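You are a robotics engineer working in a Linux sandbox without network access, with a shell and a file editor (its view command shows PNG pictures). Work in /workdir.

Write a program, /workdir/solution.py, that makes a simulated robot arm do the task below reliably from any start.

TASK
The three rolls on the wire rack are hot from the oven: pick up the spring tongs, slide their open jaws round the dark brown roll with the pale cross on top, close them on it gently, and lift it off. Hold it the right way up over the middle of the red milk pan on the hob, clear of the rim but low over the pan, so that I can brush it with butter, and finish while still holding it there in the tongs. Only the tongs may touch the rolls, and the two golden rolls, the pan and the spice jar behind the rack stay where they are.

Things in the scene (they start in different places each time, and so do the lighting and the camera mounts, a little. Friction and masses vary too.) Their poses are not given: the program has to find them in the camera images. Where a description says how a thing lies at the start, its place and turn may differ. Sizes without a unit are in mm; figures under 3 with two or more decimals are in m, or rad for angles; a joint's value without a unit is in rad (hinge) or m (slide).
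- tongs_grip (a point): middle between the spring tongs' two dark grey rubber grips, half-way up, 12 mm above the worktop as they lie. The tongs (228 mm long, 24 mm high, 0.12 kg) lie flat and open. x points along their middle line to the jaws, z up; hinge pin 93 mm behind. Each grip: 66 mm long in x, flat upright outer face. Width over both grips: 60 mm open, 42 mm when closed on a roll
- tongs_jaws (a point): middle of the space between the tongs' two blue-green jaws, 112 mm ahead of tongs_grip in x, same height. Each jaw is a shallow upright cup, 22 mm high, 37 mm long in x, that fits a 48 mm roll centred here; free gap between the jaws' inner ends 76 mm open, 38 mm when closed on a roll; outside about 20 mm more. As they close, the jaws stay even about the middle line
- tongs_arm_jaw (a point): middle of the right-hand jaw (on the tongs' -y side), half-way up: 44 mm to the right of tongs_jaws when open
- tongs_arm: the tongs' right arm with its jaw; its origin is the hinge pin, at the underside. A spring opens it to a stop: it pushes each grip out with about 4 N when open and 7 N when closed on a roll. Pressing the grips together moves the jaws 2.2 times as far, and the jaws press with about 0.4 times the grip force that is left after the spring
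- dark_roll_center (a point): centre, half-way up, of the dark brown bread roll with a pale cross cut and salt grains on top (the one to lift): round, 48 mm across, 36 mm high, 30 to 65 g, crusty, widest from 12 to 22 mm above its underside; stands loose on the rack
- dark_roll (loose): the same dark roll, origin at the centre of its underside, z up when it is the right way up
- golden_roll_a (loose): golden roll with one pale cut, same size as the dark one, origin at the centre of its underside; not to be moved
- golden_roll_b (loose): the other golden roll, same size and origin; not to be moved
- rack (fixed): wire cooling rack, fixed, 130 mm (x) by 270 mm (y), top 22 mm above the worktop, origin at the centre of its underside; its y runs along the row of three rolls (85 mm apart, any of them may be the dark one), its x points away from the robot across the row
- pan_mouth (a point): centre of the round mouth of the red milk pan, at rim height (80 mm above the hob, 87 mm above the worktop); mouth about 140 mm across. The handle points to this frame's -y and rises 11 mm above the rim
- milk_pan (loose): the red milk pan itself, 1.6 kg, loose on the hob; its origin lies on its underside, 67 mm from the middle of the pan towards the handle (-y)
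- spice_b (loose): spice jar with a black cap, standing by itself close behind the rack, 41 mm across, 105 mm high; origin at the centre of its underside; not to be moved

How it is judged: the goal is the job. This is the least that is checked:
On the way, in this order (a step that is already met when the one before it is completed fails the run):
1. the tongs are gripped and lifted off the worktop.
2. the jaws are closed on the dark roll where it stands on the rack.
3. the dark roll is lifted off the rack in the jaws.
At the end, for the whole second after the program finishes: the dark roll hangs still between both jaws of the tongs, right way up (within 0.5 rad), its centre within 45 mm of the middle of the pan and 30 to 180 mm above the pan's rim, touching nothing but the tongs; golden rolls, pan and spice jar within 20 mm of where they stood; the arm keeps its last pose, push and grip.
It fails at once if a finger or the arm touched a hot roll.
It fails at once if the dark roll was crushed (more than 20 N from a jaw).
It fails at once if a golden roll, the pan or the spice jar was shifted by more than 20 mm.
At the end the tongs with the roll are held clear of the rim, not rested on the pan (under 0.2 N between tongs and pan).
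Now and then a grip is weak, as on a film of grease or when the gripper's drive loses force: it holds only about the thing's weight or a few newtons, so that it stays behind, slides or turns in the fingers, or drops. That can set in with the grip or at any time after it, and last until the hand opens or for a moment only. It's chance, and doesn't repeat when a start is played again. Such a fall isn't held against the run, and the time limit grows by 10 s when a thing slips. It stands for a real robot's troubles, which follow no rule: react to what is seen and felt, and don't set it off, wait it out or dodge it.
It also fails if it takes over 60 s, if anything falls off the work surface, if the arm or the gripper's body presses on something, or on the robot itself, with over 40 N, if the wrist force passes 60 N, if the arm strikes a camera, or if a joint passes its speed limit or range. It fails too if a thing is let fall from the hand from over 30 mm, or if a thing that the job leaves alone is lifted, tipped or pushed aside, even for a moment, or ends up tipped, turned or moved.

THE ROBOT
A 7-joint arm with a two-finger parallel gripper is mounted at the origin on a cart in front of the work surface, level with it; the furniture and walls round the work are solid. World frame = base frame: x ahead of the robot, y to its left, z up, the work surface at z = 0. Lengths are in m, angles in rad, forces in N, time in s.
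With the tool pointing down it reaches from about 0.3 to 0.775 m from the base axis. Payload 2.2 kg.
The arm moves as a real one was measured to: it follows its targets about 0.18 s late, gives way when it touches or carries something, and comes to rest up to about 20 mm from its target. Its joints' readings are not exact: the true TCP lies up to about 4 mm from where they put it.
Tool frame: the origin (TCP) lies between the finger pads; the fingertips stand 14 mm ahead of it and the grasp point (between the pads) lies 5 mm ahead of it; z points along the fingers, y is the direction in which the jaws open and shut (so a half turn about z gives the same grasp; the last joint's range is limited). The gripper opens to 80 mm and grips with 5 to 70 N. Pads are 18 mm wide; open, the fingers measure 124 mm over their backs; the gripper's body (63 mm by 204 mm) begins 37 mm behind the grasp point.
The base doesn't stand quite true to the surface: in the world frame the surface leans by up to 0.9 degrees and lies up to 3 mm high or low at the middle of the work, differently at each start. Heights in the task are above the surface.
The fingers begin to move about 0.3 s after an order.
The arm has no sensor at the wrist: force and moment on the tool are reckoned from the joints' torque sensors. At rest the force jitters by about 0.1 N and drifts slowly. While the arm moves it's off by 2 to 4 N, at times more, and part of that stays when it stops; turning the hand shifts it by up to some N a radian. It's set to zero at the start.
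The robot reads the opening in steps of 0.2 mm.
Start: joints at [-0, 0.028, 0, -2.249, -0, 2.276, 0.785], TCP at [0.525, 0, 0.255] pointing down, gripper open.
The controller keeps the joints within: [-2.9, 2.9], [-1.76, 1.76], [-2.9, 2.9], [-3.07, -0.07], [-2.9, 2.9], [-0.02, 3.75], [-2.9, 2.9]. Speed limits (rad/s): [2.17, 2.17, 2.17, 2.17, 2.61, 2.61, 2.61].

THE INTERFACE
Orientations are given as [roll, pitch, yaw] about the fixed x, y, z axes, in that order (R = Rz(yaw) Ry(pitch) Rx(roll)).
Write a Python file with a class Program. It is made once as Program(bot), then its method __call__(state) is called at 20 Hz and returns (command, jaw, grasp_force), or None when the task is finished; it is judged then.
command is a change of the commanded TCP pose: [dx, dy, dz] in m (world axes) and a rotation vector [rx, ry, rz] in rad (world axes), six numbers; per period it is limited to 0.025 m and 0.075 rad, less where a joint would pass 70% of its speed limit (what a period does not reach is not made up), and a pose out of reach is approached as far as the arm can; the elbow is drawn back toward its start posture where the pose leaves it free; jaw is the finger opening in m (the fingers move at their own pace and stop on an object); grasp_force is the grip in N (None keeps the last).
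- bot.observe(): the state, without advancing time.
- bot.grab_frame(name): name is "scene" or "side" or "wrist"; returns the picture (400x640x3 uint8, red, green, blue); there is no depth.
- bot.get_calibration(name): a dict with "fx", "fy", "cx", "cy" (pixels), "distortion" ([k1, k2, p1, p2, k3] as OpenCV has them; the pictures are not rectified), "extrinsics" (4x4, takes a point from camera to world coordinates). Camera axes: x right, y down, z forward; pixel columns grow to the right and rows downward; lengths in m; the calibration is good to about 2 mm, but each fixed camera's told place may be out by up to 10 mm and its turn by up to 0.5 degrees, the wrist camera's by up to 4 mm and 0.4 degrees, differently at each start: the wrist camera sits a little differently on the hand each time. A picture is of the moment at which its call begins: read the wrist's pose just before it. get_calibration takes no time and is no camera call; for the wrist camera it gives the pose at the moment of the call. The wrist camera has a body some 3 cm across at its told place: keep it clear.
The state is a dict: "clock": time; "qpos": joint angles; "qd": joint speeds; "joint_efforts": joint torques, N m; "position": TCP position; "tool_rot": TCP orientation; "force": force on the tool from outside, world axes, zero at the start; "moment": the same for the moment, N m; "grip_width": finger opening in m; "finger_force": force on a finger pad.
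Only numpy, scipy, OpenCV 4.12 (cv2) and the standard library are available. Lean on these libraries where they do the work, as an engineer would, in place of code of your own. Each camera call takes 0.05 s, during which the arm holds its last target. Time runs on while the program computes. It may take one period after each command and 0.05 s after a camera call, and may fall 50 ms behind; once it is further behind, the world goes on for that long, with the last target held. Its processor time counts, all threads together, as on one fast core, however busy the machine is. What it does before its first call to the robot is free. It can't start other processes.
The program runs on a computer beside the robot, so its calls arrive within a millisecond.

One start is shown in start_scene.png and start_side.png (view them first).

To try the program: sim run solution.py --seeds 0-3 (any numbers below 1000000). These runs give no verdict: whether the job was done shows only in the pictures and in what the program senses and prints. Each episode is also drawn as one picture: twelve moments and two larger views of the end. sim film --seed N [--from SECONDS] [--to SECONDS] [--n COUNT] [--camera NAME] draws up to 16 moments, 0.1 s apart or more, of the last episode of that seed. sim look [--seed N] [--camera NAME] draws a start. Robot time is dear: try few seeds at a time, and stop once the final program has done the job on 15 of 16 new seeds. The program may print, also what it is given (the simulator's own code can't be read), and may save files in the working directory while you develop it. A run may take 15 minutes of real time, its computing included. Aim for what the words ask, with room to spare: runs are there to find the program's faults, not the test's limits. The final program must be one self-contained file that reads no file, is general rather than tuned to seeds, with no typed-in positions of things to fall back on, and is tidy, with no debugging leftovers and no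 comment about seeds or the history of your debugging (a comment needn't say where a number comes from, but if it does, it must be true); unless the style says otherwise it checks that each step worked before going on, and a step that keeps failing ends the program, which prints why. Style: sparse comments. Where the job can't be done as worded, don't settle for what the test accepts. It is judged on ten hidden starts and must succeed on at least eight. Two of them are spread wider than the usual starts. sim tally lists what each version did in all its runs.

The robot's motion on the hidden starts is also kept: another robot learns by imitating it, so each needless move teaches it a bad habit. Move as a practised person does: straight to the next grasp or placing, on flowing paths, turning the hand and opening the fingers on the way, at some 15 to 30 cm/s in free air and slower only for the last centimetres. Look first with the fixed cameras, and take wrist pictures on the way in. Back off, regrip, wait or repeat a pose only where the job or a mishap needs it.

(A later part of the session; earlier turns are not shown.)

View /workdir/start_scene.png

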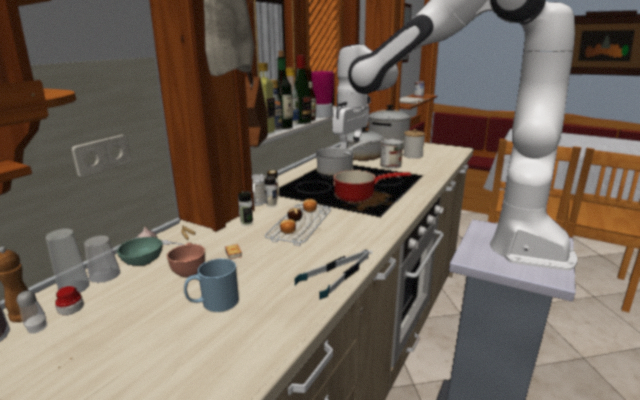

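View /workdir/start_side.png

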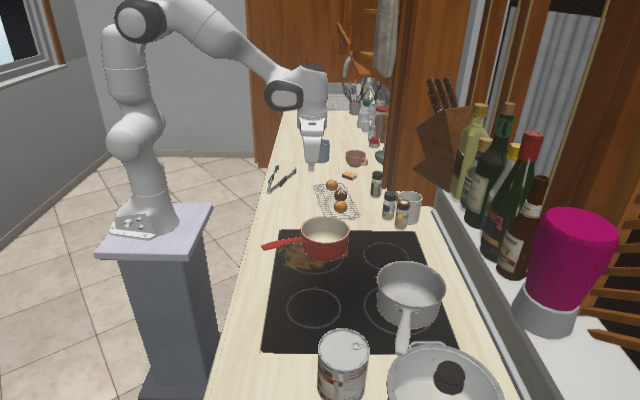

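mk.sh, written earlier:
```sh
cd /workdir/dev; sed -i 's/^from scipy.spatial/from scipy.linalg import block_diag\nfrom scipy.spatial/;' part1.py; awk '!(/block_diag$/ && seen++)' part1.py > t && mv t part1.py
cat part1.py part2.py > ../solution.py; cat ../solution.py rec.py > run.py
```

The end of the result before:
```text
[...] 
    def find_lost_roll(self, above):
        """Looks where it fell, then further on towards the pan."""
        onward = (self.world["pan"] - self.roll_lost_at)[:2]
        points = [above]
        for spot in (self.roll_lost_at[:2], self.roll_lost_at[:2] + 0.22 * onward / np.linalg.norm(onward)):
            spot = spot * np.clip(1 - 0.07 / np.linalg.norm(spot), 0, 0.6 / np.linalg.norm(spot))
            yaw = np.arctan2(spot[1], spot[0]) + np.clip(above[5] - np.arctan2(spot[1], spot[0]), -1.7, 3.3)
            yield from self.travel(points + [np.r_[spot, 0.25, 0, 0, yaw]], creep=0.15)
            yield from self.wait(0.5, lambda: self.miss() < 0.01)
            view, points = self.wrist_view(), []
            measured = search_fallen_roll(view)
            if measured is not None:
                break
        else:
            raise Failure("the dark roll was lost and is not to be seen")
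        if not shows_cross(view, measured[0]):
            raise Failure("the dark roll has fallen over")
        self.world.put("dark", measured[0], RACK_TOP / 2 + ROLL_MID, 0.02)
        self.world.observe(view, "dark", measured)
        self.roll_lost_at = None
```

```bash
cd /workdir && cat dev/mk.sh && cat -n solution.py | sed -n 1,520p
```

```bash
cd /workdir && cat -n solution.py | sed -n 520,1000p
```

```text
cd /workdir/dev; sed -i 's/^from scipy.spatial/from scipy.linalg import block_diag\nfrom scipy.spatial/;' part1.py; awk '!(/block_diag$/ && seen++)' part1.py > t && mv t part1.py
cat part1.py part2.py > ../solution.py; cat ../solution.py rec.py > run.py
     1	"""Picks up the spring tongs, takes the dark roll with them and holds it low over the milk pan."""
     2	from collections import deque
     3	from itertools import combinations
     4	
     5	import cv2
     6	import numpy as np
     7	from scipy.interpolate import BSpline
     8	from scipy.linalg import block_diag
     9	from scipy.spatial.transform import Rotation
    10	
    11	cv2.setNumThreads(1)
    12	
    13	UP = np.array([0.0, 0.0, 1.0])
    14	PERIOD = 0.05
    15	RACK_TOP, ROLL_R, ROLL_MID, ROLL_PITCH, TONGS_MID = 0.022, 0.024, 0.018, 0.085, 0.012
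    16	PAN_R, PAN_FOOT, PAN_RIM, HANDLE_TOP = 0.073, 0.007, 0.087, 0.098
    17	HINGE_BACK, JAWS_AHEAD, GRASP_AHEAD = 0.093, 0.112, 0.005
    18	
    19	
    20	def rot(vec):
    21	    return cv2.Rodrigues(np.array(vec, float))[0]
    22	
    23	
    24	def turn(angles):
    25	    """A turn about the vertical by angles[2], then a tilt about the world's x and y."""
    26	    return rot([angles[0], angles[1], 0.0]) @ rot(UP * angles[2])
    27	
    28	
    29	def heading(yaw):
    30	    return np.array([np.cos(yaw), np.sin(yaw), 0.0])
    31	
    32	
    33	def ring(radius, z, n=20):
    34	    a = np.arange(n) * 2 * np.pi / n
    35	    return np.c_[radius * np.cos(a), radius * np.sin(a), np.full(n, z)]
    36	
    37	
    38	def plate(a, b, thick, height):
    39	    a, b = np.array(a), np.array(b)
    40	    n = (b - a)[::-1] * [-1, 1] * thick / 2 / np.linalg.norm(b - a)
    41	    return np.array([[*(p + s * n), z * height / 2] for p in (a, b) for s in (-1, 1) for z in (-1, 1)])
    42	
    43	
    44	# Shapes as convex parts, in mm, fitted to wrist pictures. An arm is: strip, grip, two jaw plates.
    45	ARM = 1e-3 * np.array([plate((0, 4.6), (188.0, 43.6), 3.2, 18.2), plate((58.9, 23.3), (123.2, 28.8), 6.5, 19.7),
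    46	                       plate((183.2, 37.0), (201.6, 46.6), 3.4, 20.1), plate((201.6, 46.6), (221.2, 40.3), 3.4, 20.1)])
    47	HINGE = 1e-3 * np.vstack([ring(8.4, z, 12) for z in (-11.3, 11.3)])
    48	ROLL = 1e-3 * np.vstack([ring(r, z - 18) for r, z in
    49	                         ((15, 0), (21.4, 5), (23.8, 12), (23.8, 22), (20.8, 29), (14, 34), (6, 36))])
    50	FINGERTIPS = [1e-3 * np.array(p) for p in (
    51	    [[6.5, -14.9, 14], [6.2, 0.2, 14], [1.0, 2.2, 5], [-8.3, 0.6, -4], [-8.5, -7.2, -4], [8.9, -13.8, -4]],
    52	    [[6.0, 0.0, 14], [6.8, 16.0, 14], [10.2, 12.7, -4], [-8.2, 6.8, -4], [-7.7, -0.9, -4], [-1.7, -4.9, 5],
    53	     [5.4, -6.2, 5]])]
    54	FINGER_STEM = 1e-3 * np.array([[x, y, z] for x in (-12, 12) for y, z in ((7, -4), (17, -4), (12, -40), (30, -40))])
    55	
    56	
    57	def tongs_parts(pose, closing=0.0):
    58	    arm = ARM @ rot(-UP * closing).T
    59	    R = turn(pose[3:6])
    60	    return [(part - [HINGE_BACK, 0, 0]) @ R.T + pose[:3] for part in (*arm, *(arm * [1, -1, 1]), HINGE)]
    61	
    62	
    63	def roll_parts(centre):
    64	    return [ROLL + centre]
    65	
    66	
    67	class View:
    68	    """A picture and the camera that took it."""
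    69	
    70	    def __init__(self, image, cal):
    71	        self.image = image
    72	        self.f, self.c, self.k1 = np.array([cal["fx"], cal["fy"]]), np.array([cal["cx"], cal["cy"]]), cal["distortion"][0]
    73	        self.R, self.eye = cal["extrinsics"][:3, :3], cal["extrinsics"][:3, 3]
    74	        self.hidden = np.zeros(image.shape[:2], np.uint8)
    75	        self._colours = None
    76	
    77	    def project(self, points):
    78	        p = (points - self.eye) @ self.R
    79	        xy = p[..., :2] / np.maximum(p[..., 2:], 0.01)
    80	        r2 = np.minimum((xy * xy).sum(-1, keepdims=True), 3.0)
    81	        return xy * (1 + self.k1 * r2) * self.f + self.c
    82	
    83	    def cover(self, mask, part):
    84	        hull = cv2.convexHull(np.round(self.project(part) * 8).astype(np.int32))
    85	        cv2.fillConvexPoly(mask, hull, 1, shift=3)
    86	
    87	    def sees(self, points):
    88	        uv = self.project(points).reshape(1, -1, 2).astype(np.float32)
    89	        blind = cv2.remap(self.hidden, uv, None, cv2.INTER_NEAREST, borderValue=1)
    90	        return 1 - blind.mean()
    91	
    92	    def channel(self, *weights):
    93	        return cv2.transform(self.image.astype(np.float32), np.float32(weights).reshape(-1, 3))
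    94	
    95	    def plan(self, grid):
    96	        """The picture laid on a grid of world points, divided by the worktop's colour, and where it is valid."""
    97	        uv = self.project(grid).astype(np.float32)
    98	        valid = cv2.remap(self.hidden, uv, None, cv2.INTER_NEAREST, borderValue=1) == 0
    99	        rgb = cv2.remap(self.image, uv, None, cv2.INTER_LINEAR) / self.worktop
   100	        rgb[~valid] = 1.0
   101	        return rgb, valid
   102	
   103	    @property
   104	    def worktop(self):
   105	        if self._colours is None:
   106	            uv = self.project(make_grid(WORK_MIDDLE, (0.25, 0.45), 0.0, 0.015)).astype(np.float32)
   107	            valid = cv2.remap(self.hidden, uv, None, cv2.INTER_NEAREST, borderValue=1) == 0
   108	            px = cv2.remap(self.image, uv, None, cv2.INTER_NEAREST)[valid] if valid.sum() > 20 else self.image[::9, ::9]
   109	            px = px.reshape(-1, 3)[np.argsort(px.reshape(-1, 3).sum(1))]
   110	            self._colours = np.maximum(px[int(0.6 * len(px)):int(0.9 * len(px))].mean(0), 1).astype(np.float32)
   111	        return self._colours
   112	
   113	
   114	class WristView(View):
   115	    def __init__(self, image, cal, state, mount):
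   116	        super().__init__(image, cal)
   117	        self.tcp, self.q, self.width = state["position"], state["qpos"], state["grip_width"]
   118	        self.tool = Rotation.from_euler("xyz", state["tool_rot"]).as_matrix()
   119	        self.eye = self.eye + self.tool @ mount
   120	
   121	    def fingers(self, shapes):
   122	        return [self.tcp + (part + [0, side * self.width / 2, 0]) @ self.tool.T for side, part in zip((-1, 1), shapes)]
   123	
   124	    def hide_hand(self):
   125	        for part in self.fingers(FINGERTIPS) + self.fingers([FINGER_STEM * [1, -1, 1], FINGER_STEM]):
   126	            self.cover(self.hidden, part)
   127	        self.cover(self.hidden, self.tcp + 1e-3 * np.array(
   128	            [[x, y, -29] for x in (-30, 19) for y in (-100, 100)]) @ self.tool.T)
   129	        self.hidden = cv2.dilate(self.hidden, np.ones((7, 7), np.uint8))
   130	        return self
   131	
   132	
   133	# ---------------------------------------------------------------- silhouette fitting
   134	
   135	def outline(view, parts, step=5.0):
   136	    """Samples on the visible silhouette: vertex pairs, blend between them, pixel, outward normal."""
   137	    uv = view.project(np.vstack(parts))
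   138	    cover = view.hidden.copy()
   139	    first, ends = 0, []
   140	    for part in parts:
   141	        hull = first + cv2.convexHull(uv[first:first + len(part)].astype(np.float32), returnPoints=False)[:, 0]
   142	        cv2.fillConvexPoly(cover, np.round(uv[hull] * 8).astype(np.int32), 1, shift=3)
   143	        ends.append(np.c_[hull, np.roll(hull, -1)])
   144	        first += len(part)
   145	    ends = np.vstack(ends)
   146	    along = uv[ends[:, 1]] - uv[ends[:, 0]]
   147	    length = np.linalg.norm(along, axis=1) + 1e-9
   148	    count = np.clip(np.round(length / step), 1, 60).astype(int)
   149	    edge = np.repeat(np.arange(len(ends)), count)
   150	    t = ((np.arange(len(edge)) - (np.cumsum(count) - count)[edge] + 0.5) / count[edge])[:, None]
   151	    px = uv[ends[edge, 0]] + t * along[edge]
   152	    normal = along[edge, ::-1] * [1, -1] / length[edge, None]
   153	    out = np.round(px + 2.5 * normal).astype(int)
   154	    ok = (out > 3).all(1) & (out < np.array(cover.shape[::-1]) - 4).all(1) & (length[edge] > 1.5)
   155	    ok[ok] = cover[out[ok, 1], out[ok, 0]] == 0
   156	    return ends[edge[ok]], t[ok], px[ok], normal[ok]
   157	
   158	
   159	def fit(view, channel, model, start, sigma, reaches):
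   160	    """Moves a model's silhouette onto edges where the channel rises outward (with several channels: changes).
   161	    Returns the parameters, their covariance and the share of the silhouette that found its edge."""
   162	    p, prior = np.array(start, float), np.diag(np.array(sigma, float) ** -2)
   163	    for reach in reaches:
   164	        parts = model(p)
   165	        ends, t, px, normal = outline(view, parts)
   166	        if len(px) < 12:
   167	            return p, np.linalg.inv(prior), 0.0
   168	        s = np.arange(-reach - 1, reach + 1.1, 0.5)
   169	        line = cv2.remap(channel, np.float32(px[:, None] + s[:, None] * normal[:, None]), None, cv2.INTER_LINEAR,
   170	                         borderMode=cv2.BORDER_REPLICATE)
   171	        rise, s = line[:, 4:] - line[:, :-4], s[2:-2]
   172	        if rise.ndim == 3:
   173	            rise = np.linalg.norm(rise, axis=2)
   174	        best = np.argmax(rise * np.exp(-0.5 * (s / reach) ** 2), 1)
   175	        peak = rise[np.arange(len(px)), best]
   176	        near = np.maximum(rise - 0.5 * peak[:, None], 0) * (abs(s - s[best, None]) < 2.6)
   177	        miss, found = (near * s).sum(1) / (near.sum(1) + 1e-9), peak > 5
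   178	        uv = view.project(np.array([np.vstack(model(p + d)) for d in 1e-4 * np.eye(len(p))]))
   179	        d = (uv - view.project(np.vstack(parts))) / 1e-4
   180	        J = ((d[:, ends[:, 0]] * (1 - t) + d[:, ends[:, 1]] * t) * normal).sum(-1).T
   181	        step = np.zeros(len(p))
   182	        for scale in (0.6 * reach, 0.3 * reach, 0.25 * reach):
   183	            w = found / (1 + ((miss - J @ step) / max(scale, 1.0)) ** 2) ** 2 / 6.0
   184	            info = J.T * w @ J + prior
   185	            step = np.linalg.solve(info, J.T @ (w * miss) + prior @ (start - p))
   186	        p += step
   187	    return p, np.linalg.inv(info), np.mean(found & (abs(miss - J @ step) < 1.5))
   188	
   189	
   190	def find_mount(view):
   191	    """How far the wrist camera sits from its told place, from the fingertips in its picture."""
   192	    shift, _, quality = fit(view, view.channel(0.33, 0.33, 0.33), lambda p: view.fingers([f - p for f in FINGERTIPS]),
   193	                            np.zeros(3), [0.004] * 3, (16, 12, 8, 4, 2))
   194	    return shift if quality > 0.5 else np.zeros(3)
   195	
   196	
   197	# ---------------------------------------------------------------- coarse search
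   198	
   199	WORK_MIDDLE, WORK_HALF = (0.54, 0.05), (0.27, 0.55)  # the worktop within the arm's reach
   200	CELL = 0.006
   201	
   202	
   203	def make_grid(centre, half, z, cell=CELL):
   204	    x, y = (c + cell * np.arange(-round(h / cell), round(h / cell) + 1) for c, h in zip(centre, half))
   205	    return np.stack(np.broadcast_arrays(x[:, None], y[None, :], z), -1)
   206	
   207	
   208	def disc(radius):
   209	    n = 2 * round(radius / CELL) + 1
   210	    return cv2.getStructuringElement(cv2.MORPH_ELLIPSE, (n, n))
   211	
   212	
   213	def mean_in(image, radius):
   214	    return cv2.filter2D(image, -1, disc(radius) / np.float32(disc(radius).sum()))
   215	
   216	
   217	def ramp(x, low, high):
   218	    return np.clip((x - low) / (high - low), 0, 1).astype(np.float32)
   219	
   220	
   221	def peak_of(score):
   222	    return np.unravel_index(np.argmax(score), score.shape)
   223	
   224	
   225	def footprint(parts, sight, size):
   226	    """The parts' outline on the grid's plane, as seen along the line of sight."""
   227	    shape = np.zeros((2 * size + 1,) * 2, np.uint8)
   228	    for part in parts:
   229	        flat = part[:, :2] - part[:, 2:] * sight[:2] / sight[2]
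   230	        cv2.fillConvexPoly(shape, cv2.convexHull(np.int32((flat[:, ::-1] / CELL + size) * 8)), 1, shift=3)
   231	    return shape
   232	
   233	
   234	def tongs_scores(view, grid, yaws):
   235	    rgb, _ = view.plan(grid)
   236	    light = np.minimum(rgb.mean(-1), 1.0)
   237	    thin = cv2.morphologyEx(light, cv2.MORPH_BLACKHAT, disc(0.03))
   238	    dark = ramp(thin, 0.08, 0.5) * (1 - ramp(rgb[..., 0] - rgb[..., 2], 0.03, 0.1)) - 0.5 * (1 - light - thin)
   239	    scores = []
   240	    for yaw in yaws:
   241	        shape = footprint(tongs_parts(np.array([0, 0, 0, 0, 0, yaw])), grid.mean((0, 1)) - view.eye, 28)
   242	        around = np.float32(cv2.dilate(shape, disc(0.02)) - cv2.dilate(shape, disc(0.006)))
   243	        kernel = shape / np.float32(shape.sum()) - around / around.sum()
   244	        scores.append(cv2.matchTemplate(np.pad(dark, 28), kernel, cv2.TM_CCORR))
   245	    return np.array(scores)
   246	
   247	
   248	def search_tongs(views, centre, half, yaws):
   249	    """Best place and yaw for the tongs' outline, and its score. The views need agree only roughly."""
   250	    grid = make_grid(centre, half, TONGS_MID)
   251	    scores = [tongs_scores(view, grid, yaws) for view in views]
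   252	    total = sum(np.array([cv2.dilate(s, np.ones((5, 5))) for s in score]) + 0.1 * score for score in scores)
   253	    k, i, j = peak_of(total)
   254	    return np.r_[grid[i, j], 0, 0, yaws[k]], total[k, i, j] / len(views)
   255	
   256	
   257	def tints(view, grid):
   258	    """Red level, warmth, and a hue that glare leaves alone: 0 for red, about 1 for orange."""
   259	    rgb, valid = view.plan(grid)
   260	    r, g, b = rgb.transpose(2, 0, 1)
   261	    return r, r - g, (g - b) / (abs(r - g) + 0.01), valid
   262	
   263	
   264	def roll_scores(view, grid):
   265	    """How much each place looks like the dark roll and like a golden one, and how much of it is in view."""
   266	    r, warm, hue, valid = tints(view, grid)
   267	    golden = ramp(warm, 0.04, 0.1) * ramp(hue, 0.45, 0.7)
   268	    dark = ramp(warm / (r + 0.05), 0.05, 0.15) * ramp(-hue, -0.7, -0.45) * ramp(-r, -0.7, -0.5)
   269	    crowded = 1.5 * np.maximum(mean_in(dark + golden, 0.06) - 0.4, 0)
   270	    dark, golden = mean_in(dark, 0.02), mean_in(golden, 0.02)
   271	    return np.minimum(2 * dark, dark + golden) - crowded, golden - dark - crowded, mean_in(np.float32(valid), 0.03)
   272	
   273	
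   274	def search_rolls(views):
   275	    """The dark roll and the two golden ones, as the best three that stand in a row, and the score."""
   276	    grid = make_grid(WORK_MIDDLE, WORK_HALF, RACK_TOP + ROLL_MID)
   277	    scores = np.array([roll_scores(view, grid) for view in views])
   278	    weight = scores[:, 2] ** 2
   279	    dark, golden = (np.exp((np.log([cv2.GaussianBlur(cv2.dilate(s, disc(0.012)).clip(0), (0, 0), 1.5) + 0.08
   280	                                    for s in scores[:, kind]]) * weight).sum(0) / np.maximum(weight.sum(0), 1))
   281	                    * (weight.sum(0) > 1) for kind in (0, 1))
   282	    peaks = []
   283	    for _ in range(6):
   284	        i, j = peak_of(golden)
   285	        peaks.append((golden[i, j], grid[i, j]))
   286	        cv2.circle(golden, (int(j), int(i)), round(0.06 / CELL), 0, -1)
   287	    rows = []
   288	    for (score_a, a), (score_b, b) in combinations(peaks, 2):
   289	        apart = abs(b - a)
   290	        step = np.array([0, np.copysign(ROLL_PITCH, (b - a)[1]), 0])
   291	        for slot, steps in ((a - step, 1), (b + step, 1), ((a + b) / 2, 2)):
   292	            near = dark * (abs(grid - slot)[..., :2] < (0.085, 0.035)).all(-1)
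   293	            misfit = max(abs(apart[1] - steps * ROLL_PITCH) - 0.02, 0) + max(apart[0] - 0.03 - 0.035 * steps, 0)
   294	            rows.append((score_a + score_b + near.max() - 20 * misfit, [grid[peak_of(near)], a, b]))
   295	    score, rolls = max(rows, key=lambda row: row[0])
   296	    return rolls, score / 3
   297	
   298	
   299	def redness(view, grid):
   300	    _, warm, hue, _ = tints(view, grid)
   301	    return ramp(warm, 0.06, 0.2) * ramp(-hue, -0.45, -0.25)
   302	
   303	
   304	def search_pan(views):
   305	    """Centre of the pan's mouth, the handle's direction, and the match's score."""
   306	    middle = (PAN_FOOT + PAN_RIM) / 2
   307	    grid = make_grid(WORK_MIDDLE, np.add(WORK_HALF, (0.08, 0.2)), middle)
   308	    rim, foot = ring(PAN_R, PAN_RIM - middle, 32), ring(PAN_R - 0.006, PAN_FOOT + 0.005 - middle, 32)
   309	    reds = [redness(view, grid) for view in views]
   310	    rough = grid[peak_of(mean_in(sum(reds), 0.11))]
   311	    across, along, scores = 0.3 * np.outer(UP, UP), 0.3 * middle * UP, []
   312	    for view, red in zip(views, reds):
   313	        whole = footprint([np.vstack([rim, foot])], rough - view.eye, 40)
   314	        wall = whole > footprint([rim], rough - view.eye, 40)
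   315	        kernel = np.float32((2.0 * wall - cv2.dilate(whole, disc(0.03))) / wall.sum())
   316	        score = cv2.matchTemplate(np.pad(red, 40), kernel, cv2.TM_CCORR) * (np.linalg.norm(grid - rough, axis=-1) < 0.13)
   317	        ray = grid[peak_of(score)] - view.eye
   318	        normal = np.eye(3) - np.outer(ray, ray) / (ray @ ray)
   319	        across, along = across + normal, along + normal @ view.eye
   320	        scores.append(score.max())
   321	    centre = np.r_[np.linalg.solve(across, along)[:2], PAN_RIM]
   322	    yaws = np.arange(0, 2 * np.pi, 0.07)
   323	    spokes = centre + np.array([np.outer(np.linspace(0.11, 0.2, 12), heading(yaw)) for yaw in yaws])
   324	    seen = [cv2.blur(redness(view, spokes).mean(1), (1, 3)).ravel() for view in views]
   325	    return centre, yaws[np.argmax(np.prod(np.array(seen) + 0.2, 0))], min(scores)
   326	
   327	
   328	# ---------------------------------------------------------------- close looks with the wrist camera
   329	
   330	WARMTH = (1.3, 0.2, -1.2)  # the worktop is warmer than steel, rubber and jaws
   331	
   332	
   333	def measure_tongs(view, guess, rough):
   334	    if rough:
   335	        found, score = search_tongs([view], guess[:2], (0.17, 0.17), guess[5] + 0.09 * np.arange(-2, 3))
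   336	        if score < 0.2 or np.linalg.norm((found - guess)[:2]) > 0.07:
   337	            return None
   338	        guess = found
   339	    pose, cov, quality = fit(view, view.channel(*WARMTH), tongs_parts, guess, [0.012] * 3 + [0.04, 0.04, 0.08],
   340	                             (14, 9, 5, 3) if rough else (9, 5, 3))
   341	    return (pose, cov) if quality > 0.55 else None
   342	
   343	
   344	def measure_roll(view, guess, dark, radius):
   345	    """Fits the roll that stands within the radius of the guess."""
   346	    if radius > 0.01:
   347	        grid = make_grid(guess[:2], (radius + 0.05,) * 2, guess[2])
   348	        score = roll_scores(view, grid)[0 if dark else 1] * (np.linalg.norm(grid - guess, axis=-1) < radius)
   349	        if score.max() < 0.45:
   350	            return None
   351	        guess = grid[peak_of(cv2.GaussianBlur(score, (0, 0), 1.5))]
   352	    if view.sees(ROLL + guess) < 0.7:
   353	        return None
   354	    for weights in ((0, 0, 1), (-2, 0, 2)):  # darker than the worktop, or warmer than the hob
   355	        centre, cov, quality = fit(view, view.channel(*weights), roll_parts, guess, [0.012] * 3,
   356	                                   (12, 7, 4, 2) if radius > 0.01 else (7, 4, 2))
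   357	        if quality > 0.7:
   358	            return centre, cov
   359	    return None
   360	
   361	
   362	def search_fallen_roll(view):
   363	    grid = make_grid(view.tcp[:2], (0.3, 0.3), RACK_TOP / 2 + ROLL_MID)
   364	    score = cv2.GaussianBlur(roll_scores(view, grid)[0], (0, 0), 1.0)
   365	    for _ in range(8):
   366	        i, j = peak_of(score)
   367	        measured = measure_roll(view, grid[i, j], True, 0.015) if score[i, j] > 0.3 else None
   368	        if measured is not None:
   369	            return measured
   370	        cv2.circle(score, (int(j), int(i)), 5, 0, -1)
   371	    return None
   372	
   373	
   374	def shows_cross(view, centre):
   375	    r, _, hue, _ = tints(view, make_grid(centre[:2], (0.012, 0.012), centre[2] + 0.015, 0.001))
   376	    return np.mean((r > 2 * np.percentile(r, 20)) & (hue > 0.6)) > 0.15
   377	
   378	
   379	def measure_pan(view, guess):
   380	    mouth = ring(PAN_R, 0, 48)
   381	    if view.sees(mouth + guess) < 0.2:
   382	        return None
   383	    centre, cov, quality = fit(view, view.channel(0, -1, 0), lambda p: [mouth + p], guess, [0.02, 0.02, 0.004],
   384	                               (28, 18, 10, 5, 3))
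   385	    return (centre, cov) if quality > 0.5 else None
   386	
   387	
   388	def measure_held(view, frame, guess):
   389	    """The tongs' pose in the hand's frame and how far they are closed; None if they are not seen there."""
   390	    def model(p):
   391	        return [view.tcp + part @ frame.T for part in tongs_parts(p, p[6])]
   392	
   393	    channels = view.channel((0.2, 0.2, 0.2), (1.3, 0, -1.3))
   394	    best = (0.0, None)
   395	    for pitch in (0.0, 0.12, -0.12, 0.25, -0.25, 0.4, -0.4, 0.6, -0.6):
   396	        start = np.r_[guess[:4], guess[4] + pitch, guess[5], closing_at(view.width, guess[0])]
   397	        held, _, quality = fit(view, channels, model, start, [0.003, 0.001, 0.002, 0.01, 0.08, 0.02, 0.003], (12, 6, 3))
   398	        best = max(best, (quality, held), key=lambda b: b[0])
   399	        if quality > 0.65:
   400	            break
   401	    return best[1] if best[0] > 0.5 else None
   402	
   403	
   404	def closing_at(width, ahead):
   405	    """The arms' angle from open. The pads bear with their front edges, or their rear ones once past parallel."""
   406	    s = HINGE_BACK - ahead + np.array([-0.008, 0.008])
   407	    return max(((0.0214 + 0.0865 * s - width / 2) / s).max(), 0.0)
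   408	
   409	
   410	# ---------------------------------------------------------------- what is known of the world
   411	
   412	LINKS = ((0, 0.333, 0), (0, 0, -1), (0, 0.316, 1), (0.0825, 0, 1), (-0.0825, 0.384, -1), (0, 0, 1), (0.088, 0, 1))
   413	
   414	
   415	def jacobian(q, point):
   416	    R, origin, columns = np.eye(3), np.zeros(3), []
   417	    for (a, d, twist), angle in zip(LINKS, q):
   418	        origin = origin + a * R[:, 0]
   419	        R = R @ rot([twist * np.pi / 2, 0, 0]) @ rot(UP * angle)
   420	        origin = origin + d * R[:, 2]
   421	        columns.append((origin, R[:, 2]))
   422	    origins, axes = np.array(columns).transpose(1, 0, 2)
   423	    return np.c_[np.cross(axes, point - origins), axes].T
   424	
   425	
   426	class Survey:
   427	    """Kalman filter over the joints' reading errors, the wrist camera's turn, the worktop's plane and the things."""
   428	    JOINTS, CAMERA, PLANE = slice(0, 7), slice(7, 10), slice(10, 13)
   429	
   430	    def __init__(self):
   431	        self.x = 1e-3 * np.array([0, -3, 2, -2, 21, -7, -43, 2, 5, 0, 0, 0, 0])  # this arm's usual errors
   432	        self.P = np.diag(1e-3 * np.array([2, 3, 3, 3, 6, 5, 12, 4, 4, 4, 4, 9, 9])) ** 2
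   433	        self.slots, self.looks = {}, {}
   434	
   435	    def __getitem__(self, name):
   436	        return self.x[self.slots[name]].copy()
   437	
   438	    def put(self, name, pose, height, slack=0.001):
   439	        """Enters a roughly known thing that stands at a given height over the worktop."""
   440	        n, k = len(self.x), len(pose)
   441	        self.slots[name], self.looks[name] = slice(n, n + k), 0
   442	        self.x = np.r_[self.x, pose]
   443	        self.P = block_diag(self.P, np.diag([0.02, 0.02, 0.05, 0.2, 0.2, 0.15][:k]) ** 2)
   444	        H = np.zeros((3, n + k))
   445	        H[:, self.PLANE] = -np.array([[1, *(pose[:2] - WORK_MIDDLE)], [0, 0, 1], [0, -1, 0]])
   446	        rows = 3 if k == 6 else 1
   447	        H[:rows, n + 2:n + 2 + rows] = np.eye(rows)
   448	        noise = np.diag([slack, 4 * slack, 4 * slack][:rows]) ** 2
   449	        self.update(H[:rows], np.array([height, 0, 0])[:rows], noise)
   450	
   451	    def update(self, H, value, noise):
   452	        gain = np.linalg.solve(H @ self.P @ H.T + noise, H @ self.P).T
   453	        self.x = self.x + gain @ (value - H @ self.x)
   454	        self.P = self.P - gain @ H @ self.P
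   455	        self.P = (self.P + self.P.T) / 2
   456	
   457	    def sighting(self, view, name):
   458	        """The matrix that gives the pose at which the thing appears in this view."""
   459	        pose = self[name]
   460	        H = np.zeros((6, len(self.x)))
   461	        H[:, self.JOINTS] = -jacobian(view.q, pose[:3])
   462	        H[:, self.CAMERA] = -np.c_[np.cross(view.tool.T, pose[:3] - view.tcp), view.tool.T].T
   463	        H = H[:len(pose)]
   464	        H[:, self.slots[name]] = np.eye(len(pose))
   465	        return H
   466	
   467	    def expected(self, view, name):
   468	        return self.sighting(view, name) @ self.x
   469	
   470	    def observe(self, view, name, measured):
   471	        if measured is None:
   472	            return
   473	        pose, cov = measured
   474	        ray = pose[:3] - view.eye
   475	        noise = np.diag([0.0003 + 0.003 * np.linalg.norm(ray)] * 3 + [0.01, 0.01, 0.004]) ** 2
   476	        noise[:3, :3] += np.outer(ray, ray) * 0.008 ** 2
   477	        self.update(self.sighting(view, name), pose, cov + noise[:len(pose), :len(pose)])
   478	        self.looks[name] += 1
   479	
   480	
   481	# ---------------------------------------------------------------- motion
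   482	
   483	DOWN = np.diag([1.0, -1.0, -1.0])
   484	SPEED, ACCEL, TURN_RADIUS = 0.26, 0.6, 0.25  # turning counts as travel at this radius
   485	
   486	
   487	def turn_between(a, b):
   488	    return cv2.Rodrigues(b @ a.T)[0].ravel()
   489	
   490	
   491	def wrist_fits(position, yaw):
   492	    return abs(np.pi / 4 + np.arctan2(position[1], position[0]) - yaw) < 2.65
   493	
   494	
   495	class Path:
   496	    """A spline through poses (x, y, z, tilt x, tilt y, yaw), timed to ease out of its start and into its end."""
   497	
   498	    def __init__(self, points, anchored, creep):
   499	        points = np.array(points)
   500	        n, degree = len(points), min(2, len(points) - 1)
   501	        knots = np.r_[[0] * degree, np.linspace(0, 1, n - degree + 1), [1] * degree]
   502	        share = np.arange(n) >= n - anchored
   503	        self.samples = BSpline(knots, np.c_[points, share], degree)(np.linspace(0, 1, 200))
   504	        d = np.diff(self.samples, axis=0)
   505	        wrist = 0.75 * abs(d[:, 5] - np.diff(np.arctan2(self.samples[:, 1], self.samples[:, 0])))
   506	        spin = np.maximum(np.linalg.norm(d[:, 3:6], axis=1), wrist)
   507	        ds = np.maximum(np.linalg.norm(d[:, :3], axis=1), TURN_RADIUS * spin) + 1e-7
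   508	        s = np.r_[0, np.cumsum(ds)]
   509	        left = s[-1] - s
   510	        bend = np.linalg.norm(np.gradient(np.gradient(self.samples[:, :3], s, axis=0), s, axis=0), axis=1)
   511	        v = np.min([np.sqrt(2 * ACCEL * s), np.sqrt(2 * ACCEL * left), creep + 2.0 * left,
   512	                    np.sqrt(ACCEL / (bend + 1e-6))], 0).clip(0, SPEED)
   513	        for order in (1, -1):
   514	            w, gaps = v[::order], ds[::order]
   515	            for i in range(len(gaps)):
   516	                w[i + 1] = min(w[i + 1], np.sqrt(w[i] ** 2 + 2 * ACCEL * gaps[i]))
   517	        self.times = np.r_[0, np.cumsum(2 * ds / (v[1:] + v[:-1]))]
   518	        self.duration = self.times[-1]
   519	
   520	    def at(self, t, shift=0.0):
```

```text
   520	    def at(self, t, shift=0.0):
   521	        row = np.array([np.interp(t, self.times, column) for column in self.samples.T])
   522	        return row[:6] + row[6] * shift
   523	
   524	
   525	class Arm:
   526	    """Follows a wanted pose: leads the joints through their friction and feeds back the error that is left."""
   527	    FRICTION = 1e-3 * np.array([4.8, 18.4, 2.4, 16.0, 12.8, 21.6, 16.0])
   528	    DELAY, EASE = 0.095, 0.12
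   529	
   530	    def __init__(self, state):
   531	        self.pose = np.r_[state["position"], 0, 0, state["tool_rot"][2]]
   532	        self.due, self.clock = self.pose, state["clock"]
   533	        self.sent = (self.pose[:3], turn(self.pose[3:]))
   534	        self.history = deque([(self.clock, self.pose)], maxlen=8)
   535	        self.bias, self.error, self.lead = np.zeros(6), np.zeros(6), np.zeros(7)
   536	        self.jaw = OPEN
   537	
   538	    def command(self, state, now, reading_error):
   539	        times, poses = zip(*self.history)
   540	        delayed = np.array([np.interp(state["clock"] - self.DELAY, times, column) for column in np.array(poses).T])
   541	        self.due = delayed + (self.due - delayed) * np.exp((self.clock - state["clock"]) / self.EASE)
   542	        self.clock = state["clock"]
   543	        self.history.append((now + PERIOD, self.pose))
   544	
   545	        J = jacobian(state["qpos"], state["position"])
   546	        tool = Rotation.from_euler("xyz", state["tool_rot"]).as_matrix()
   547	        self.error = np.r_[self.due[:3] - state["position"], turn_between(tool @ DOWN, turn(self.due[3:]))]
   548	        self.error -= J @ reading_error
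   549	        limit = np.repeat([0.03, 0.25], 3)
   550	        error = np.clip(self.error, -0.4 * limit, 0.4 * limit)
   551	        self.bias = np.clip(self.bias + 0.08 * error, -limit, limit)
   552	        joints = np.linalg.pinv(J, 0.02) @ (self.pose - poses[-1])
   553	        self.lead = np.clip(self.lead + 1.6 * joints, -self.FRICTION, self.FRICTION)
   554	        offset = self.bias + 0.45 * error + J @ self.lead
   555	
   556	        move = self.pose[:3] + offset[:3] - self.sent[0]
   557	        spin = turn_between(self.sent[1], rot(offset[3:]) @ turn(self.pose[3:]))
   558	        move *= min(1, 0.022 / (np.linalg.norm(move) + 1e-9))
   559	        spin *= min(1, 0.07 / (np.linalg.norm(spin) + 1e-9))
   560	        self.sent = (self.sent[0] + move, rot(spin) @ self.sent[1])
   561	        return np.r_[move, spin], self.jaw, GRIP_FORCE
   562	
   563	
   564	# ---------------------------------------------------------------- the job
   565	
   566	OPEN, HOLD_WIDTH, ROLL_WIDTH, SHUT_WIDTH, GRIP_FORCE = 0.08, 0.057, 0.042, 0.033, 24.0
   567	GRASP_SHIFT = -0.004  # along the tongs, so that the pads' front edges bear near the balance point
   568	SLIDE = 0.06
   569	OVER_RIM = 0.06
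   570	TRIES = 4
   571	GOLDEN = ("golden a", "golden b")
   572	BODY = np.array([[x, y, 0.032] for x in (-0.032, 0, 0.032) for y in np.linspace(-0.102, 0.102, 15)])
   573	
   574	
   575	class Mishap(Exception):
   576	    """A step did not work, but may be tried again."""
   577	
   578	
   579	class Failure(Exception):
   580	    """The job cannot go on."""
   581	
   582	
   583	class Program:
   584	    def __init__(self, bot):
   585	        self.bot, self.world, self.steps = bot, Survey(), self.job()
   586	        self.state = self.arm = self.mount = self.handle = self.lens = None
   587	        self.held = self.held_at_first = self.rest = self.approach = self.roll_lost_at = self.rack = None
   588	        self.has_roll = False
   589	        self.flip, self.last_look, self.unseen = 0.0, 0.0, 0
   590	
   591	    def __call__(self, state):
   592	        self.state = state
   593	        self.arm = self.arm or Arm(state)
   594	        try:
   595	            next(self.steps)
   596	        except StopIteration:
   597	            return None
   598	        except Failure as failure:
   599	            print(f"Giving up: {failure}")
   600	            return None
   601	        return self.arm.command(self.state, self.bot.observe()["clock"], self.world.x[Survey.JOINTS])
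   602	
   603	    def job(self):
   604	        self.look_round()
   605	        for tries_left in reversed(range(TRIES)):
   606	            try:
   607	                yield from self.fetch_tongs()
   608	                yield from self.take_roll()
   609	                yield from self.hold_over_pan()
   610	                print("Holding the dark roll over the pan.")
   611	                return
   612	            except Mishap as mishap:
   613	                if not tries_left:
   614	                    raise Failure(f"{mishap}, on the last of {TRIES} tries")
   615	                print(f"At {self.state['clock']:.1f} s {mishap}: starting again from the tongs.")
   616	            yield from self.recover()
   617	
   618	    # ---- looking
   619	
   620	    def fixed_views(self):
   621	        return [View(self.bot.grab_frame(name), self.bot.get_calibration(name)) for name in ("scene", "side")]
   622	
   623	    def wrist_view(self):
   624	        self.state, cal = self.bot.observe(), self.bot.get_calibration("wrist")
   625	        image = self.bot.grab_frame("wrist")
   626	        if self.mount is None:
   627	            self.mount = find_mount(WristView(image, cal, self.state, np.zeros(3)))
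   628	        self.last_look = self.state["clock"]
   629	        return WristView(image, cal, self.state, self.mount).hide_hand()
   630	
   631	    def look_round(self):
   632	        views, self.lens = self.fixed_views(), self.wrist_view()
   633	        self.find_tongs(views, 0.001)
   634	        rolls, score = search_rolls(views + [self.lens])
   635	        if score < 0.5:
   636	            raise Failure("the three rolls were not found")
   637	        for name, centre in zip(("dark",) + GOLDEN, rolls):
   638	            self.world.put(name, centre, RACK_TOP + ROLL_MID)
   639	        self.rack = rolls
   640	        centre, self.handle, score = search_pan(views)
   641	        if score < 0.2:
   642	            raise Failure("the red pan was not found")
   643	        self.world.put("pan", centre, PAN_RIM, 0.004)
   644	        self.see_tongs(self.lens)
   645	        self.see_rolls(self.lens)
   646	        self.see_pan(self.lens)
   647	        self.state = self.bot.observe()
   648	        self.last_look = self.state["clock"] + 0.2
   649	
   650	    def find_tongs(self, views, slack):
   651	        pose, score = search_tongs(views, WORK_MIDDLE, WORK_HALF, np.arange(36) * np.pi / 18)
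   652	        if score < 0.25:
   653	            raise Failure("the tongs were not found")
   654	        self.world.put("tongs", pose, TONGS_MID, slack)
   655	
   656	    def see_tongs(self, view):
   657	        guess, rough = self.world.expected(view, "tongs"), self.world.looks["tongs"] == 0
   658	        if view.sees(np.vstack(tongs_parts(guess)[:8])) > (0.7 if rough else 0.3):
   659	            self.world.observe(view, "tongs", measure_tongs(view, guess, rough))
   660	
   661	    def see_rolls(self, view):
   662	        for name in ("dark",) + GOLDEN:
   663	            guess = self.world.expected(view, name)
   664	            if view.sees(ROLL + guess) > 0.5:
   665	                radius = 0.0 if self.world.looks[name] else 0.045
   666	                self.world.observe(view, name, measure_roll(view, guess, name == "dark", radius))
   667	
   668	    def see_pan(self, view):
   669	        guess = self.world.expected(view, "pan")
   670	        measured = measure_pan(view, guess)
   671	        if measured is not None and np.linalg.norm(measured[0] - guess) < 0.04:
   672	            self.world.observe(view, "pan", measured)
   673	
   674	    def see_held(self, view):
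   675	        """Updates the tongs' pose in the hand, and masks them in the view."""
   676	        frame = view.tool @ DOWN @ rot(UP * self.flip)
   677	        held = measure_held(view, frame, self.held)
   678	        self.unseen = self.unseen + 1 if held is None else 0
   679	        if held is not None:
   680	            self.held = held
   681	        for part in tongs_parts(self.held, self.held[6]):
   682	            view.cover(view.hidden, view.tcp + part @ frame.T)
   683	        view.hidden = cv2.dilate(view.hidden, np.ones((7, 7), np.uint8))
   684	
   685	    def due_to_look(self, gap=0.37):
   686	        return self.state["clock"] - self.last_look > gap
   687	
   688	    def would_see(self, pose, centre):
   689	        """Whether a roll there is wholly in the wrist picture when the hand has this pose."""
   690	        tool = turn(pose[3:]) @ DOWN
   691	        return self.lens.sees(self.lens.tcp + (1.2 * ROLL + centre - pose[:3]) @ tool @ self.lens.tool.T) > 0.99
   692	
   693	    # ---- moving
   694	
   695	    def travel(self, points, goal=None, anchored=0, watch=None, creep=0.05, exact=False):
   696	        """Follows a spline from the present pose. Its last points move with goal(), as looks improve it.
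   697	        An exact move slows over its last centimetres for as long as the hand is off the line."""
   698	        path = Path([self.arm.pose, *points], anchored, creep)
   699	        line = (points[-1] - points[-2])[:3] if exact else UP
   700	        began, t, shift = self.state["clock"], 0.0, np.zeros(6)
   701	        while t < path.duration or (goal and t < path.duration + 0.4 and abs(goal() - self.arm.pose)[:3].max() > 0.001):
   702	            if watch and watch():
   703	                return
   704	            dt = min(self.bot.observe()["clock"] + PERIOD - began - t, 1.2 * PERIOD)
   705	            if exact and np.linalg.norm((points[-1] + shift - self.arm.pose)[:3]) < 0.045:
   706	                off = np.linalg.norm(np.cross(self.arm.error[:3], line)) / np.linalg.norm(line)
   707	                held_back = dt * np.clip((off - 0.003) / 0.004, 0, 0.8)
   708	                began, dt = began + held_back, dt - held_back
   709	            t += dt
   710	            if goal:
   711	                shift += 0.25 * (goal() - points[-1] - shift)
   712	            self.arm.pose = path.at(t, shift)
   713	            yield
   714	
   715	    def wait(self, seconds, until):
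   716	        end = self.state["clock"] + seconds
   717	        while self.state["clock"] < end and not until():
   718	            yield
   719	
   720	    def miss(self):
   721	        """How far the hand still is from where it is wanted."""
   722	        return np.linalg.norm((self.arm.pose - self.arm.due + self.arm.error)[:3])
   723	
   724	    def raised(self, height):
   725	        return np.r_[self.arm.pose[:2], max(height, self.arm.pose[2]), self.arm.pose[3:]]
   726	
   727	    def glance(self, points):
   728	        """Tilts the hand at the first point by the least that shows the dark roll on the way."""
   729	        roll, options = self.world["dark"], []
   730	        bearing = np.arctan2(*(roll - points[0][:3])[1::-1])
   731	        for tilt in np.arange(0, 0.65, 0.09):
   732	            tried = [points[0] + np.r_[0, 0, 0, tilt * heading(bearing - np.pi / 2)], *points[1:]]
   733	            path = Path([self.arm.pose, *tried], 0, 0.05)
   734	            seen = sum(self.would_see(path.at(t), roll) for t in np.arange(0.1, path.duration - 0.8, 0.1))
   735	            options.append((seen, tried))
   736	            if seen >= 4:
   737	                break
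   738	        return max(options, key=lambda option: option[0])[1]
   739	
   740	    # ---- planning
   741	
   742	    def hand_pose(self, jaws, yaw):
   743	        """The hand's pose that puts the jaws at this place, with the tongs level and pointing along yaw."""
   744	        yaw = yaw - self.held[5]
   745	        angles = np.r_[-(rot(UP * yaw) @ [*self.held[3:5], 0])[:2], yaw]
   746	        return np.r_[jaws - turn(angles) @ self.jaws_in_hand(self.held), angles + UP * self.flip]
   747	
   748	    @staticmethod
   749	    def jaws_in_hand(held):
   750	        return held[:3] + JAWS_AHEAD * turn(held[3:6])[:, 0]
   751	
   752	    def grasp_pose(self, turns):
   753	        """On the grips; a little higher and leaning away where the gripper's body would come near a roll."""
   754	        tongs, margin = self.world["tongs"], 0.009
   755	        tcp = tongs[:3] + GRASP_SHIFT * heading(tongs[5]) + UP * (GRASP_AHEAD + 0.0025)
   756	        rolls = (np.vstack([ROLL + self.world[name] for name in ("dark",) + GOLDEN]) - tcp) @ rot(UP * tongs[5])
   757	        beside = np.linalg.norm(np.maximum(abs(rolls[:, :2]) - BODY[:, :2].max(0), 0), axis=1)
   758	        needed = (rolls[:, 2] - BODY[0, 2] + np.sqrt(np.maximum(margin ** 2 - beside ** 2, 0))) * (beside < margin)
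   759	        rise = np.clip(needed.max(), 0, 0.014)
   760	        lean = np.sign(rolls[np.argmax(needed), 1]) * 0.65 * rise / BODY[:, 1].max()
   761	        return np.r_[tcp + 0.35 * rise * UP, tongs[3:5] + lean * heading(tongs[5])[:2], tongs[5] + turns * np.pi]
   762	
   763	    def choose_grasp(self):
   764	        """Half turns of the hand for the least turning that the wrist allows, there and at the roll."""
   765	        tongs, options = self.world["tongs"], []
   766	        for turns in range(-3, 4):
   767	            yaw, flip = tongs[5] + turns * np.pi, turns % 2 * np.pi
   768	            if wrist_fits(tongs, yaw):
   769	                options.append((abs(yaw - self.arm.pose[5]) + abs(yaw - flip) + 0.15 * flip, turns))
   770	        return min(options)[1]
   771	
   772	    def choose_approach(self):
   773	        """The direction in which the tongs and the hand slide in with the most room."""
   774	        roll, pan = self.world["dark"], self.world["pan"]
   775	        things = [(*self.world[name][:2], ROLL_R if self.world.looks[name] else 0.01, self.world[name][2] + ROLL_MID)
   776	                  for name in GOLDEN]
   777	        things += [(*pan[:2], PAN_R + 0.01, PAN_RIM)]
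   778	        things += [(*(pan + r * heading(self.handle))[:2], 0.025, HANDLE_TOP) for r in np.arange(0.08, 0.21, 0.02)]
   779	        if roll[2] < self.world[GOLDEN[0]][2] - 0.008:
   780	            things += [(*spot[:2], 0.07, RACK_TOP) for spot in self.rack]
   781	        things = np.array(things)
   782	        edge = [[x, side * y, -0.017] for side in (-1, 1)
   783	                for x, y in [(0, 0.05)] + [(x, min(0.025 + 0.2 * x, 0.045)) for x in np.linspace(-0.09, 0.13, 23)]]
   784	        shape = np.vstack([edge, BODY]) - self.jaws_in_hand(self.held)
   785	        swept = np.vstack([shape - [back, 0, 0] for back in np.linspace(0, SLIDE, 4)])
   786	        row = self.world[GOLDEN[0]] - self.world[GOLDEN[1]]
   787	        across, options = 0.5 * np.arctan(-row[0] / row[1]), []
   788	        for yaw in np.arange(-1.5, 1.51, 0.04):
   789	            hand = self.hand_pose(roll, yaw)
   790	            if wrist_fits(hand, hand[5]) and 0.33 < np.linalg.norm(hand[:2]) < 0.75:
   791	                points = roll + swept @ rot(UP * yaw).T
   792	                gap = np.linalg.norm(points[:, None, :2] - things[:, :2], axis=2) - things[:, 2]
   793	                room = np.maximum(gap, points[:, 2:] - things[:, 3]).min()
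   794	                if (points[:, 0] < roll[0] + 0.055).all():  # the jars stand behind
   795	                    options.append((min(room, 0.013) - 0.012 * abs(yaw - across), room, yaw))
   796	        _, room, yaw = max(options, default=(0, -1, 0))
   797	        if room < -0.002:
   798	            raise Failure("there is no room to slide the tongs round the dark roll")
   799	        return yaw
   800	
   801	    # ---- checks
   802	
   803	    def feel_grip(self):
   804	        width, force = self.state["grip_width"], self.state["finger_force"]
   805	        if force < 1.0:
   806	            raise Mishap("the tongs slipped out of the fingers")
   807	        if not self.has_roll and width > HOLD_WIDTH + 0.002:
   808	            raise Mishap("the grip on the tongs gave way")
   809	        if self.has_roll and not self.roll_in_jaws():
   810	            raise Mishap("the roll slipped out of the jaws")
   811	
   812	    def roll_in_jaws(self):
   813	        return abs(self.state["grip_width"] - ROLL_WIDTH) < 0.005
   814	
   815	    def check_held(self, view):
   816	        self.see_held(view)
   817	        moved = self.held - self.held_at_first
   818	        if self.unseen > 1 or abs(moved[4]) > 0.12 or np.linalg.norm(moved[:3]) > 0.008:
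   819	            raise Mishap("the tongs shifted in the fingers")
   820	
   821	    def carrying(self, see):
   822	        """A watch for moves with the tongs, which also lets `see` use the pictures."""
   823	        def watch():
   824	            self.feel_grip()
   825	            if self.due_to_look():
   826	                view = self.wrist_view()
   827	                self.check_held(view)
   828	                see(view)
   829	        return watch
   830	
   831	    # ---- steps
   832	
   833	    def fetch_tongs(self):
   834	        turns = self.choose_grasp()
   835	        self.flip = turns % 2 * np.pi
   836	        grasp, start = self.grasp_pose(turns), self.arm.pose
   837	        way = (start + grasp) / 2
   838	        way[2] = max(start[2] - 0.02, 0.16)
   839	        points = [way, grasp + np.r_[0.15 * UP, 0, 0, 0], grasp + np.r_[0.06 * UP, 0, 0, 0], grasp]
   840	        if self.world.looks["dark"] == 0:
   841	            points = self.glance(points)
   842	        unloaded = deque(maxlen=10)
   843	
   844	        def watch():
   845	            height = self.state["position"][2] - self.grasp_pose(turns)[2]
   846	            if height > 0.025:
   847	                unloaded.append(self.state["force"][2])
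   848	                first_sight = not self.world.looks["dark"] and self.would_see(self.arm.due, self.world["dark"])
   849	                if self.due_to_look(0.15 if first_sight else 0.37):
   850	                    view = self.wrist_view()
   851	                    self.see_tongs(view)
   852	                    self.see_rolls(view)
   853	            if height < 0.06 and not self.world.looks["tongs"]:
   854	                raise Mishap("the wrist camera did not find the tongs")
   855	            if self.state["force"][2] - np.median(unloaded) > 8.0:
   856	                self.arm.pose = self.arm.due + np.r_[(0.002 - self.arm.error[2]) * UP, 0, 0, 0]
   857	                if height > 0.008:
   858	                    raise Mishap("the hand met something above the tongs")
   859	                return True
   860	
   861	        yield from self.travel(points, lambda: self.grasp_pose(turns), 3, watch, creep=0.025, exact=True)
   862	        yield from self.wait(0.8, lambda: self.miss() < 0.006)
   863	        self.arm.jaw = HOLD_WIDTH
   864	        yield from self.wait(1.2, lambda: self.state["grip_width"] < HOLD_WIDTH + 0.0008)
   865	        self.rest = self.arm.pose
   866	        self.held = np.r_[-GRASP_SHIFT, 0, self.world["tongs"][2] - self.rest[2], 0, 0, 0, 0]
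   867	        self.feel_grip()
   868	        self.see_held(self.wrist_view())
   869	        self.held_at_first = self.held
   870	        if self.unseen:
   871	            raise Mishap("the tongs are not seen in the hand")
   872	
   873	    def at_roll(self):
   874	        return self.hand_pose(self.world["dark"] + 0.002 * UP, self.approach)
   875	
   876	    def take_roll(self):
   877	        if not self.world.looks["dark"]:
   878	            self.roll_lost_at = self.world["dark"]
   879	            raise Mishap("the wrist camera did not find the dark roll")
   880	        self.approach = self.choose_approach()
   881	        end = self.at_roll()
   882	        behind = end + np.r_[-SLIDE * heading(self.approach) + 0.004 * UP, 0, 0, 0]
   883	        height = 0.125 if abs(end[5] - self.arm.pose[5]) > 0.7 or end[1] < self.world["pan"][1] + 0.3 else 0.105
   884	        points = [self.raised(height), np.r_[behind[:2], height, behind[3:]], behind, (behind + end) / 2, end]
   885	        yield from self.travel(points, self.at_roll, 4, self.carrying(self.see_rolls), creep=0.03, exact=True)
   886	        yield from self.wait(0.8, lambda: self.miss() < 0.006)
   887	        while self.arm.jaw > SHUT_WIDTH:
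   888	            self.arm.jaw -= 0.0016
   889	            yield
   890	        yield from self.wait(0.8, lambda: self.state["finger_force"] > 0.8 * GRIP_FORCE)
   891	        if not self.roll_in_jaws() or self.state["finger_force"] < 0.6 * GRIP_FORCE:
   892	            raise Mishap("the jaws did not close firmly on the roll")
   893	        self.has_roll = True
   894	
   895	    def hold_over_pan(self):
   896	        pan, yaw = self.world["pan"], self.approach
   897	        while not wrist_fits(self.hand_pose(pan, yaw), yaw + self.flip + 0.05):
   898	            yaw -= 0.05
   899	
   900	        def goal():
   901	            return self.hand_pose(self.world["pan"] + OVER_RIM * UP, yaw)
   902	
   903	        end = goal()
   904	        above, watch = self.raised(end[2]), self.carrying(self.see_pan)
   905	        yield from self.travel([above, above + 0.35 * (end - above), end], goal, 1, watch, creep=0.06)
   906	        yield from self.wait(1.0, lambda: self.feel_grip() or (self.miss() < 0.005 and abs(self.state["qd"]).max() < 0.03))
   907	        self.check_held(self.wrist_view())
   908	        self.feel_grip()
   909	        if self.miss() > 0.02:
   910	            raise Failure("the arm cannot reach over the pan")
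   911	
   912	    # ---- after a mishap
   913	
   914	    def recover(self):
   915	        """Puts down what is still held and looks again, so that the job can start over with a fresh grip."""
   916	        yield from self.wait(0.3, lambda: self.miss() < 0.005)
   917	        if self.has_roll and self.roll_in_jaws() and self.has_tongs():
   918	            yield from self.put_roll_back()
   919	        if self.has_roll or (self.held is not None and np.linalg.norm(self.jaws_now() - self.world["dark"]) < 0.07):
   920	            self.roll_lost_at = self.jaws_now()
   921	        self.has_roll = False
   922	        if self.has_tongs():
   923	            yield from self.put_tongs_back()
   924	        self.arm.jaw, self.held, self.unseen = OPEN, None, 0
   925	        yield from self.wait(1.0, lambda: self.state["grip_width"] > OPEN - 0.008)
   926	        above = np.r_[self.raised(0.2)[:3], 0, 0, self.arm.pose[5]]
   927	        if self.roll_lost_at is None:
   928	            yield from self.travel([above], creep=0.15)
   929	            yield from self.wait(0.5, lambda: self.miss() < 0.01)
   930	            self.find_tongs(self.fixed_views() + [self.wrist_view()], 0.01)
   931	        else:
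   932	            yield from self.find_lost_roll(above)
   933	            self.find_tongs(self.fixed_views(), 0.01)
   934	        self.state = self.bot.observe()
   935	
   936	    def has_tongs(self):
   937	        return self.held is not None and self.state["finger_force"] > 0.25
   938	
   939	    def jaws_now(self):
   940	        pose = self.arm.due
   941	        return pose[:3] + turn(pose[3:] - UP * self.flip) @ self.jaws_in_hand(self.held)
   942	
   943	    def put_roll_back(self):
   944	        def watch():
   945	            if self.due_to_look():
   946	                self.see_held(self.wrist_view())
   947	            return not self.roll_in_jaws()
   948	
   949	        end = self.at_roll()
   950	        far = bool(np.linalg.norm((end - self.arm.pose)[:2]) > 0.02)
   951	        height = 0.15 + 0.1 * max(self.held[4], 0) if far else max(self.arm.pose[2], end[2] + 0.01)
   952	        points = [self.raised(height)] * far + [np.r_[end[:2], height, end[3:]], end]
   953	        yield from self.travel(points, self.at_roll, 2, watch, creep=0.04)
   954	        yield from self.wait(0.5, lambda: self.miss() < 0.003)
   955	
   956	    def put_tongs_back(self):
   957	        self.arm.jaw = HOLD_WIDTH
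   958	        yield from self.wait(0.8, lambda: self.state["grip_width"] > HOLD_WIDTH - 0.002)
   959	        points = [self.rest + np.r_[0.002 * UP, 0, 0, 0]]
   960	        if np.linalg.norm((self.rest - self.arm.pose)[[0, 1, 5]] * [1, 1, 0.13]) > 0.015:
   961	            height = 0.125 + 0.12 * abs(np.sin(self.held[4]))
   962	            points = [self.raised(height), np.r_[self.rest[:2], height, self.rest[3:]],
   963	                      self.rest + np.r_[0.06 * UP, 0, 0, 0]] + points
   964	        yield from self.travel(points, watch=lambda: not self.has_tongs(), creep=0.04)
   965	        yield from self.wait(0.4, lambda: self.miss() < 0.003)
   966	
   967	    def find_lost_roll(self, above):
   968	        """Looks where it fell, then further on towards the pan."""
   969	        onward = (self.world["pan"] - self.roll_lost_at)[:2]
   970	        points = [above]
   971	        for spot in (self.roll_lost_at[:2], self.roll_lost_at[:2] + 0.22 * onward / np.linalg.norm(onward)):
   972	            spot = spot * np.clip(1 - 0.07 / np.linalg.norm(spot), 0, 0.6 / np.linalg.norm(spot))
   973	            yaw = np.arctan2(spot[1], spot[0]) + np.clip(above[5] - np.arctan2(spot[1], spot[0]), -1.7, 3.3)
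   974	            yield from self.travel(points + [np.r_[spot, 0.25, 0, 0, yaw]], creep=0.15)
   975	            yield from self.wait(0.5, lambda: self.miss() < 0.01)
   976	            view, points = self.wrist_view(), []
   977	            measured = search_fallen_roll(view)
   978	            if measured is not None:
   979	                break
   980	        else:
   981	            raise Failure("the dark roll was lost and is not to be seen")
   982	        if not shows_cross(view, measured[0]):
   983	            raise Failure("the dark roll has fallen over")
   984	        self.world.put("dark", measured[0], RACK_TOP / 2 + ROLL_MID, 0.02)
   985	        self.world.observe(view, "dark", measured)
   986	        self.roll_lost_at = None
```

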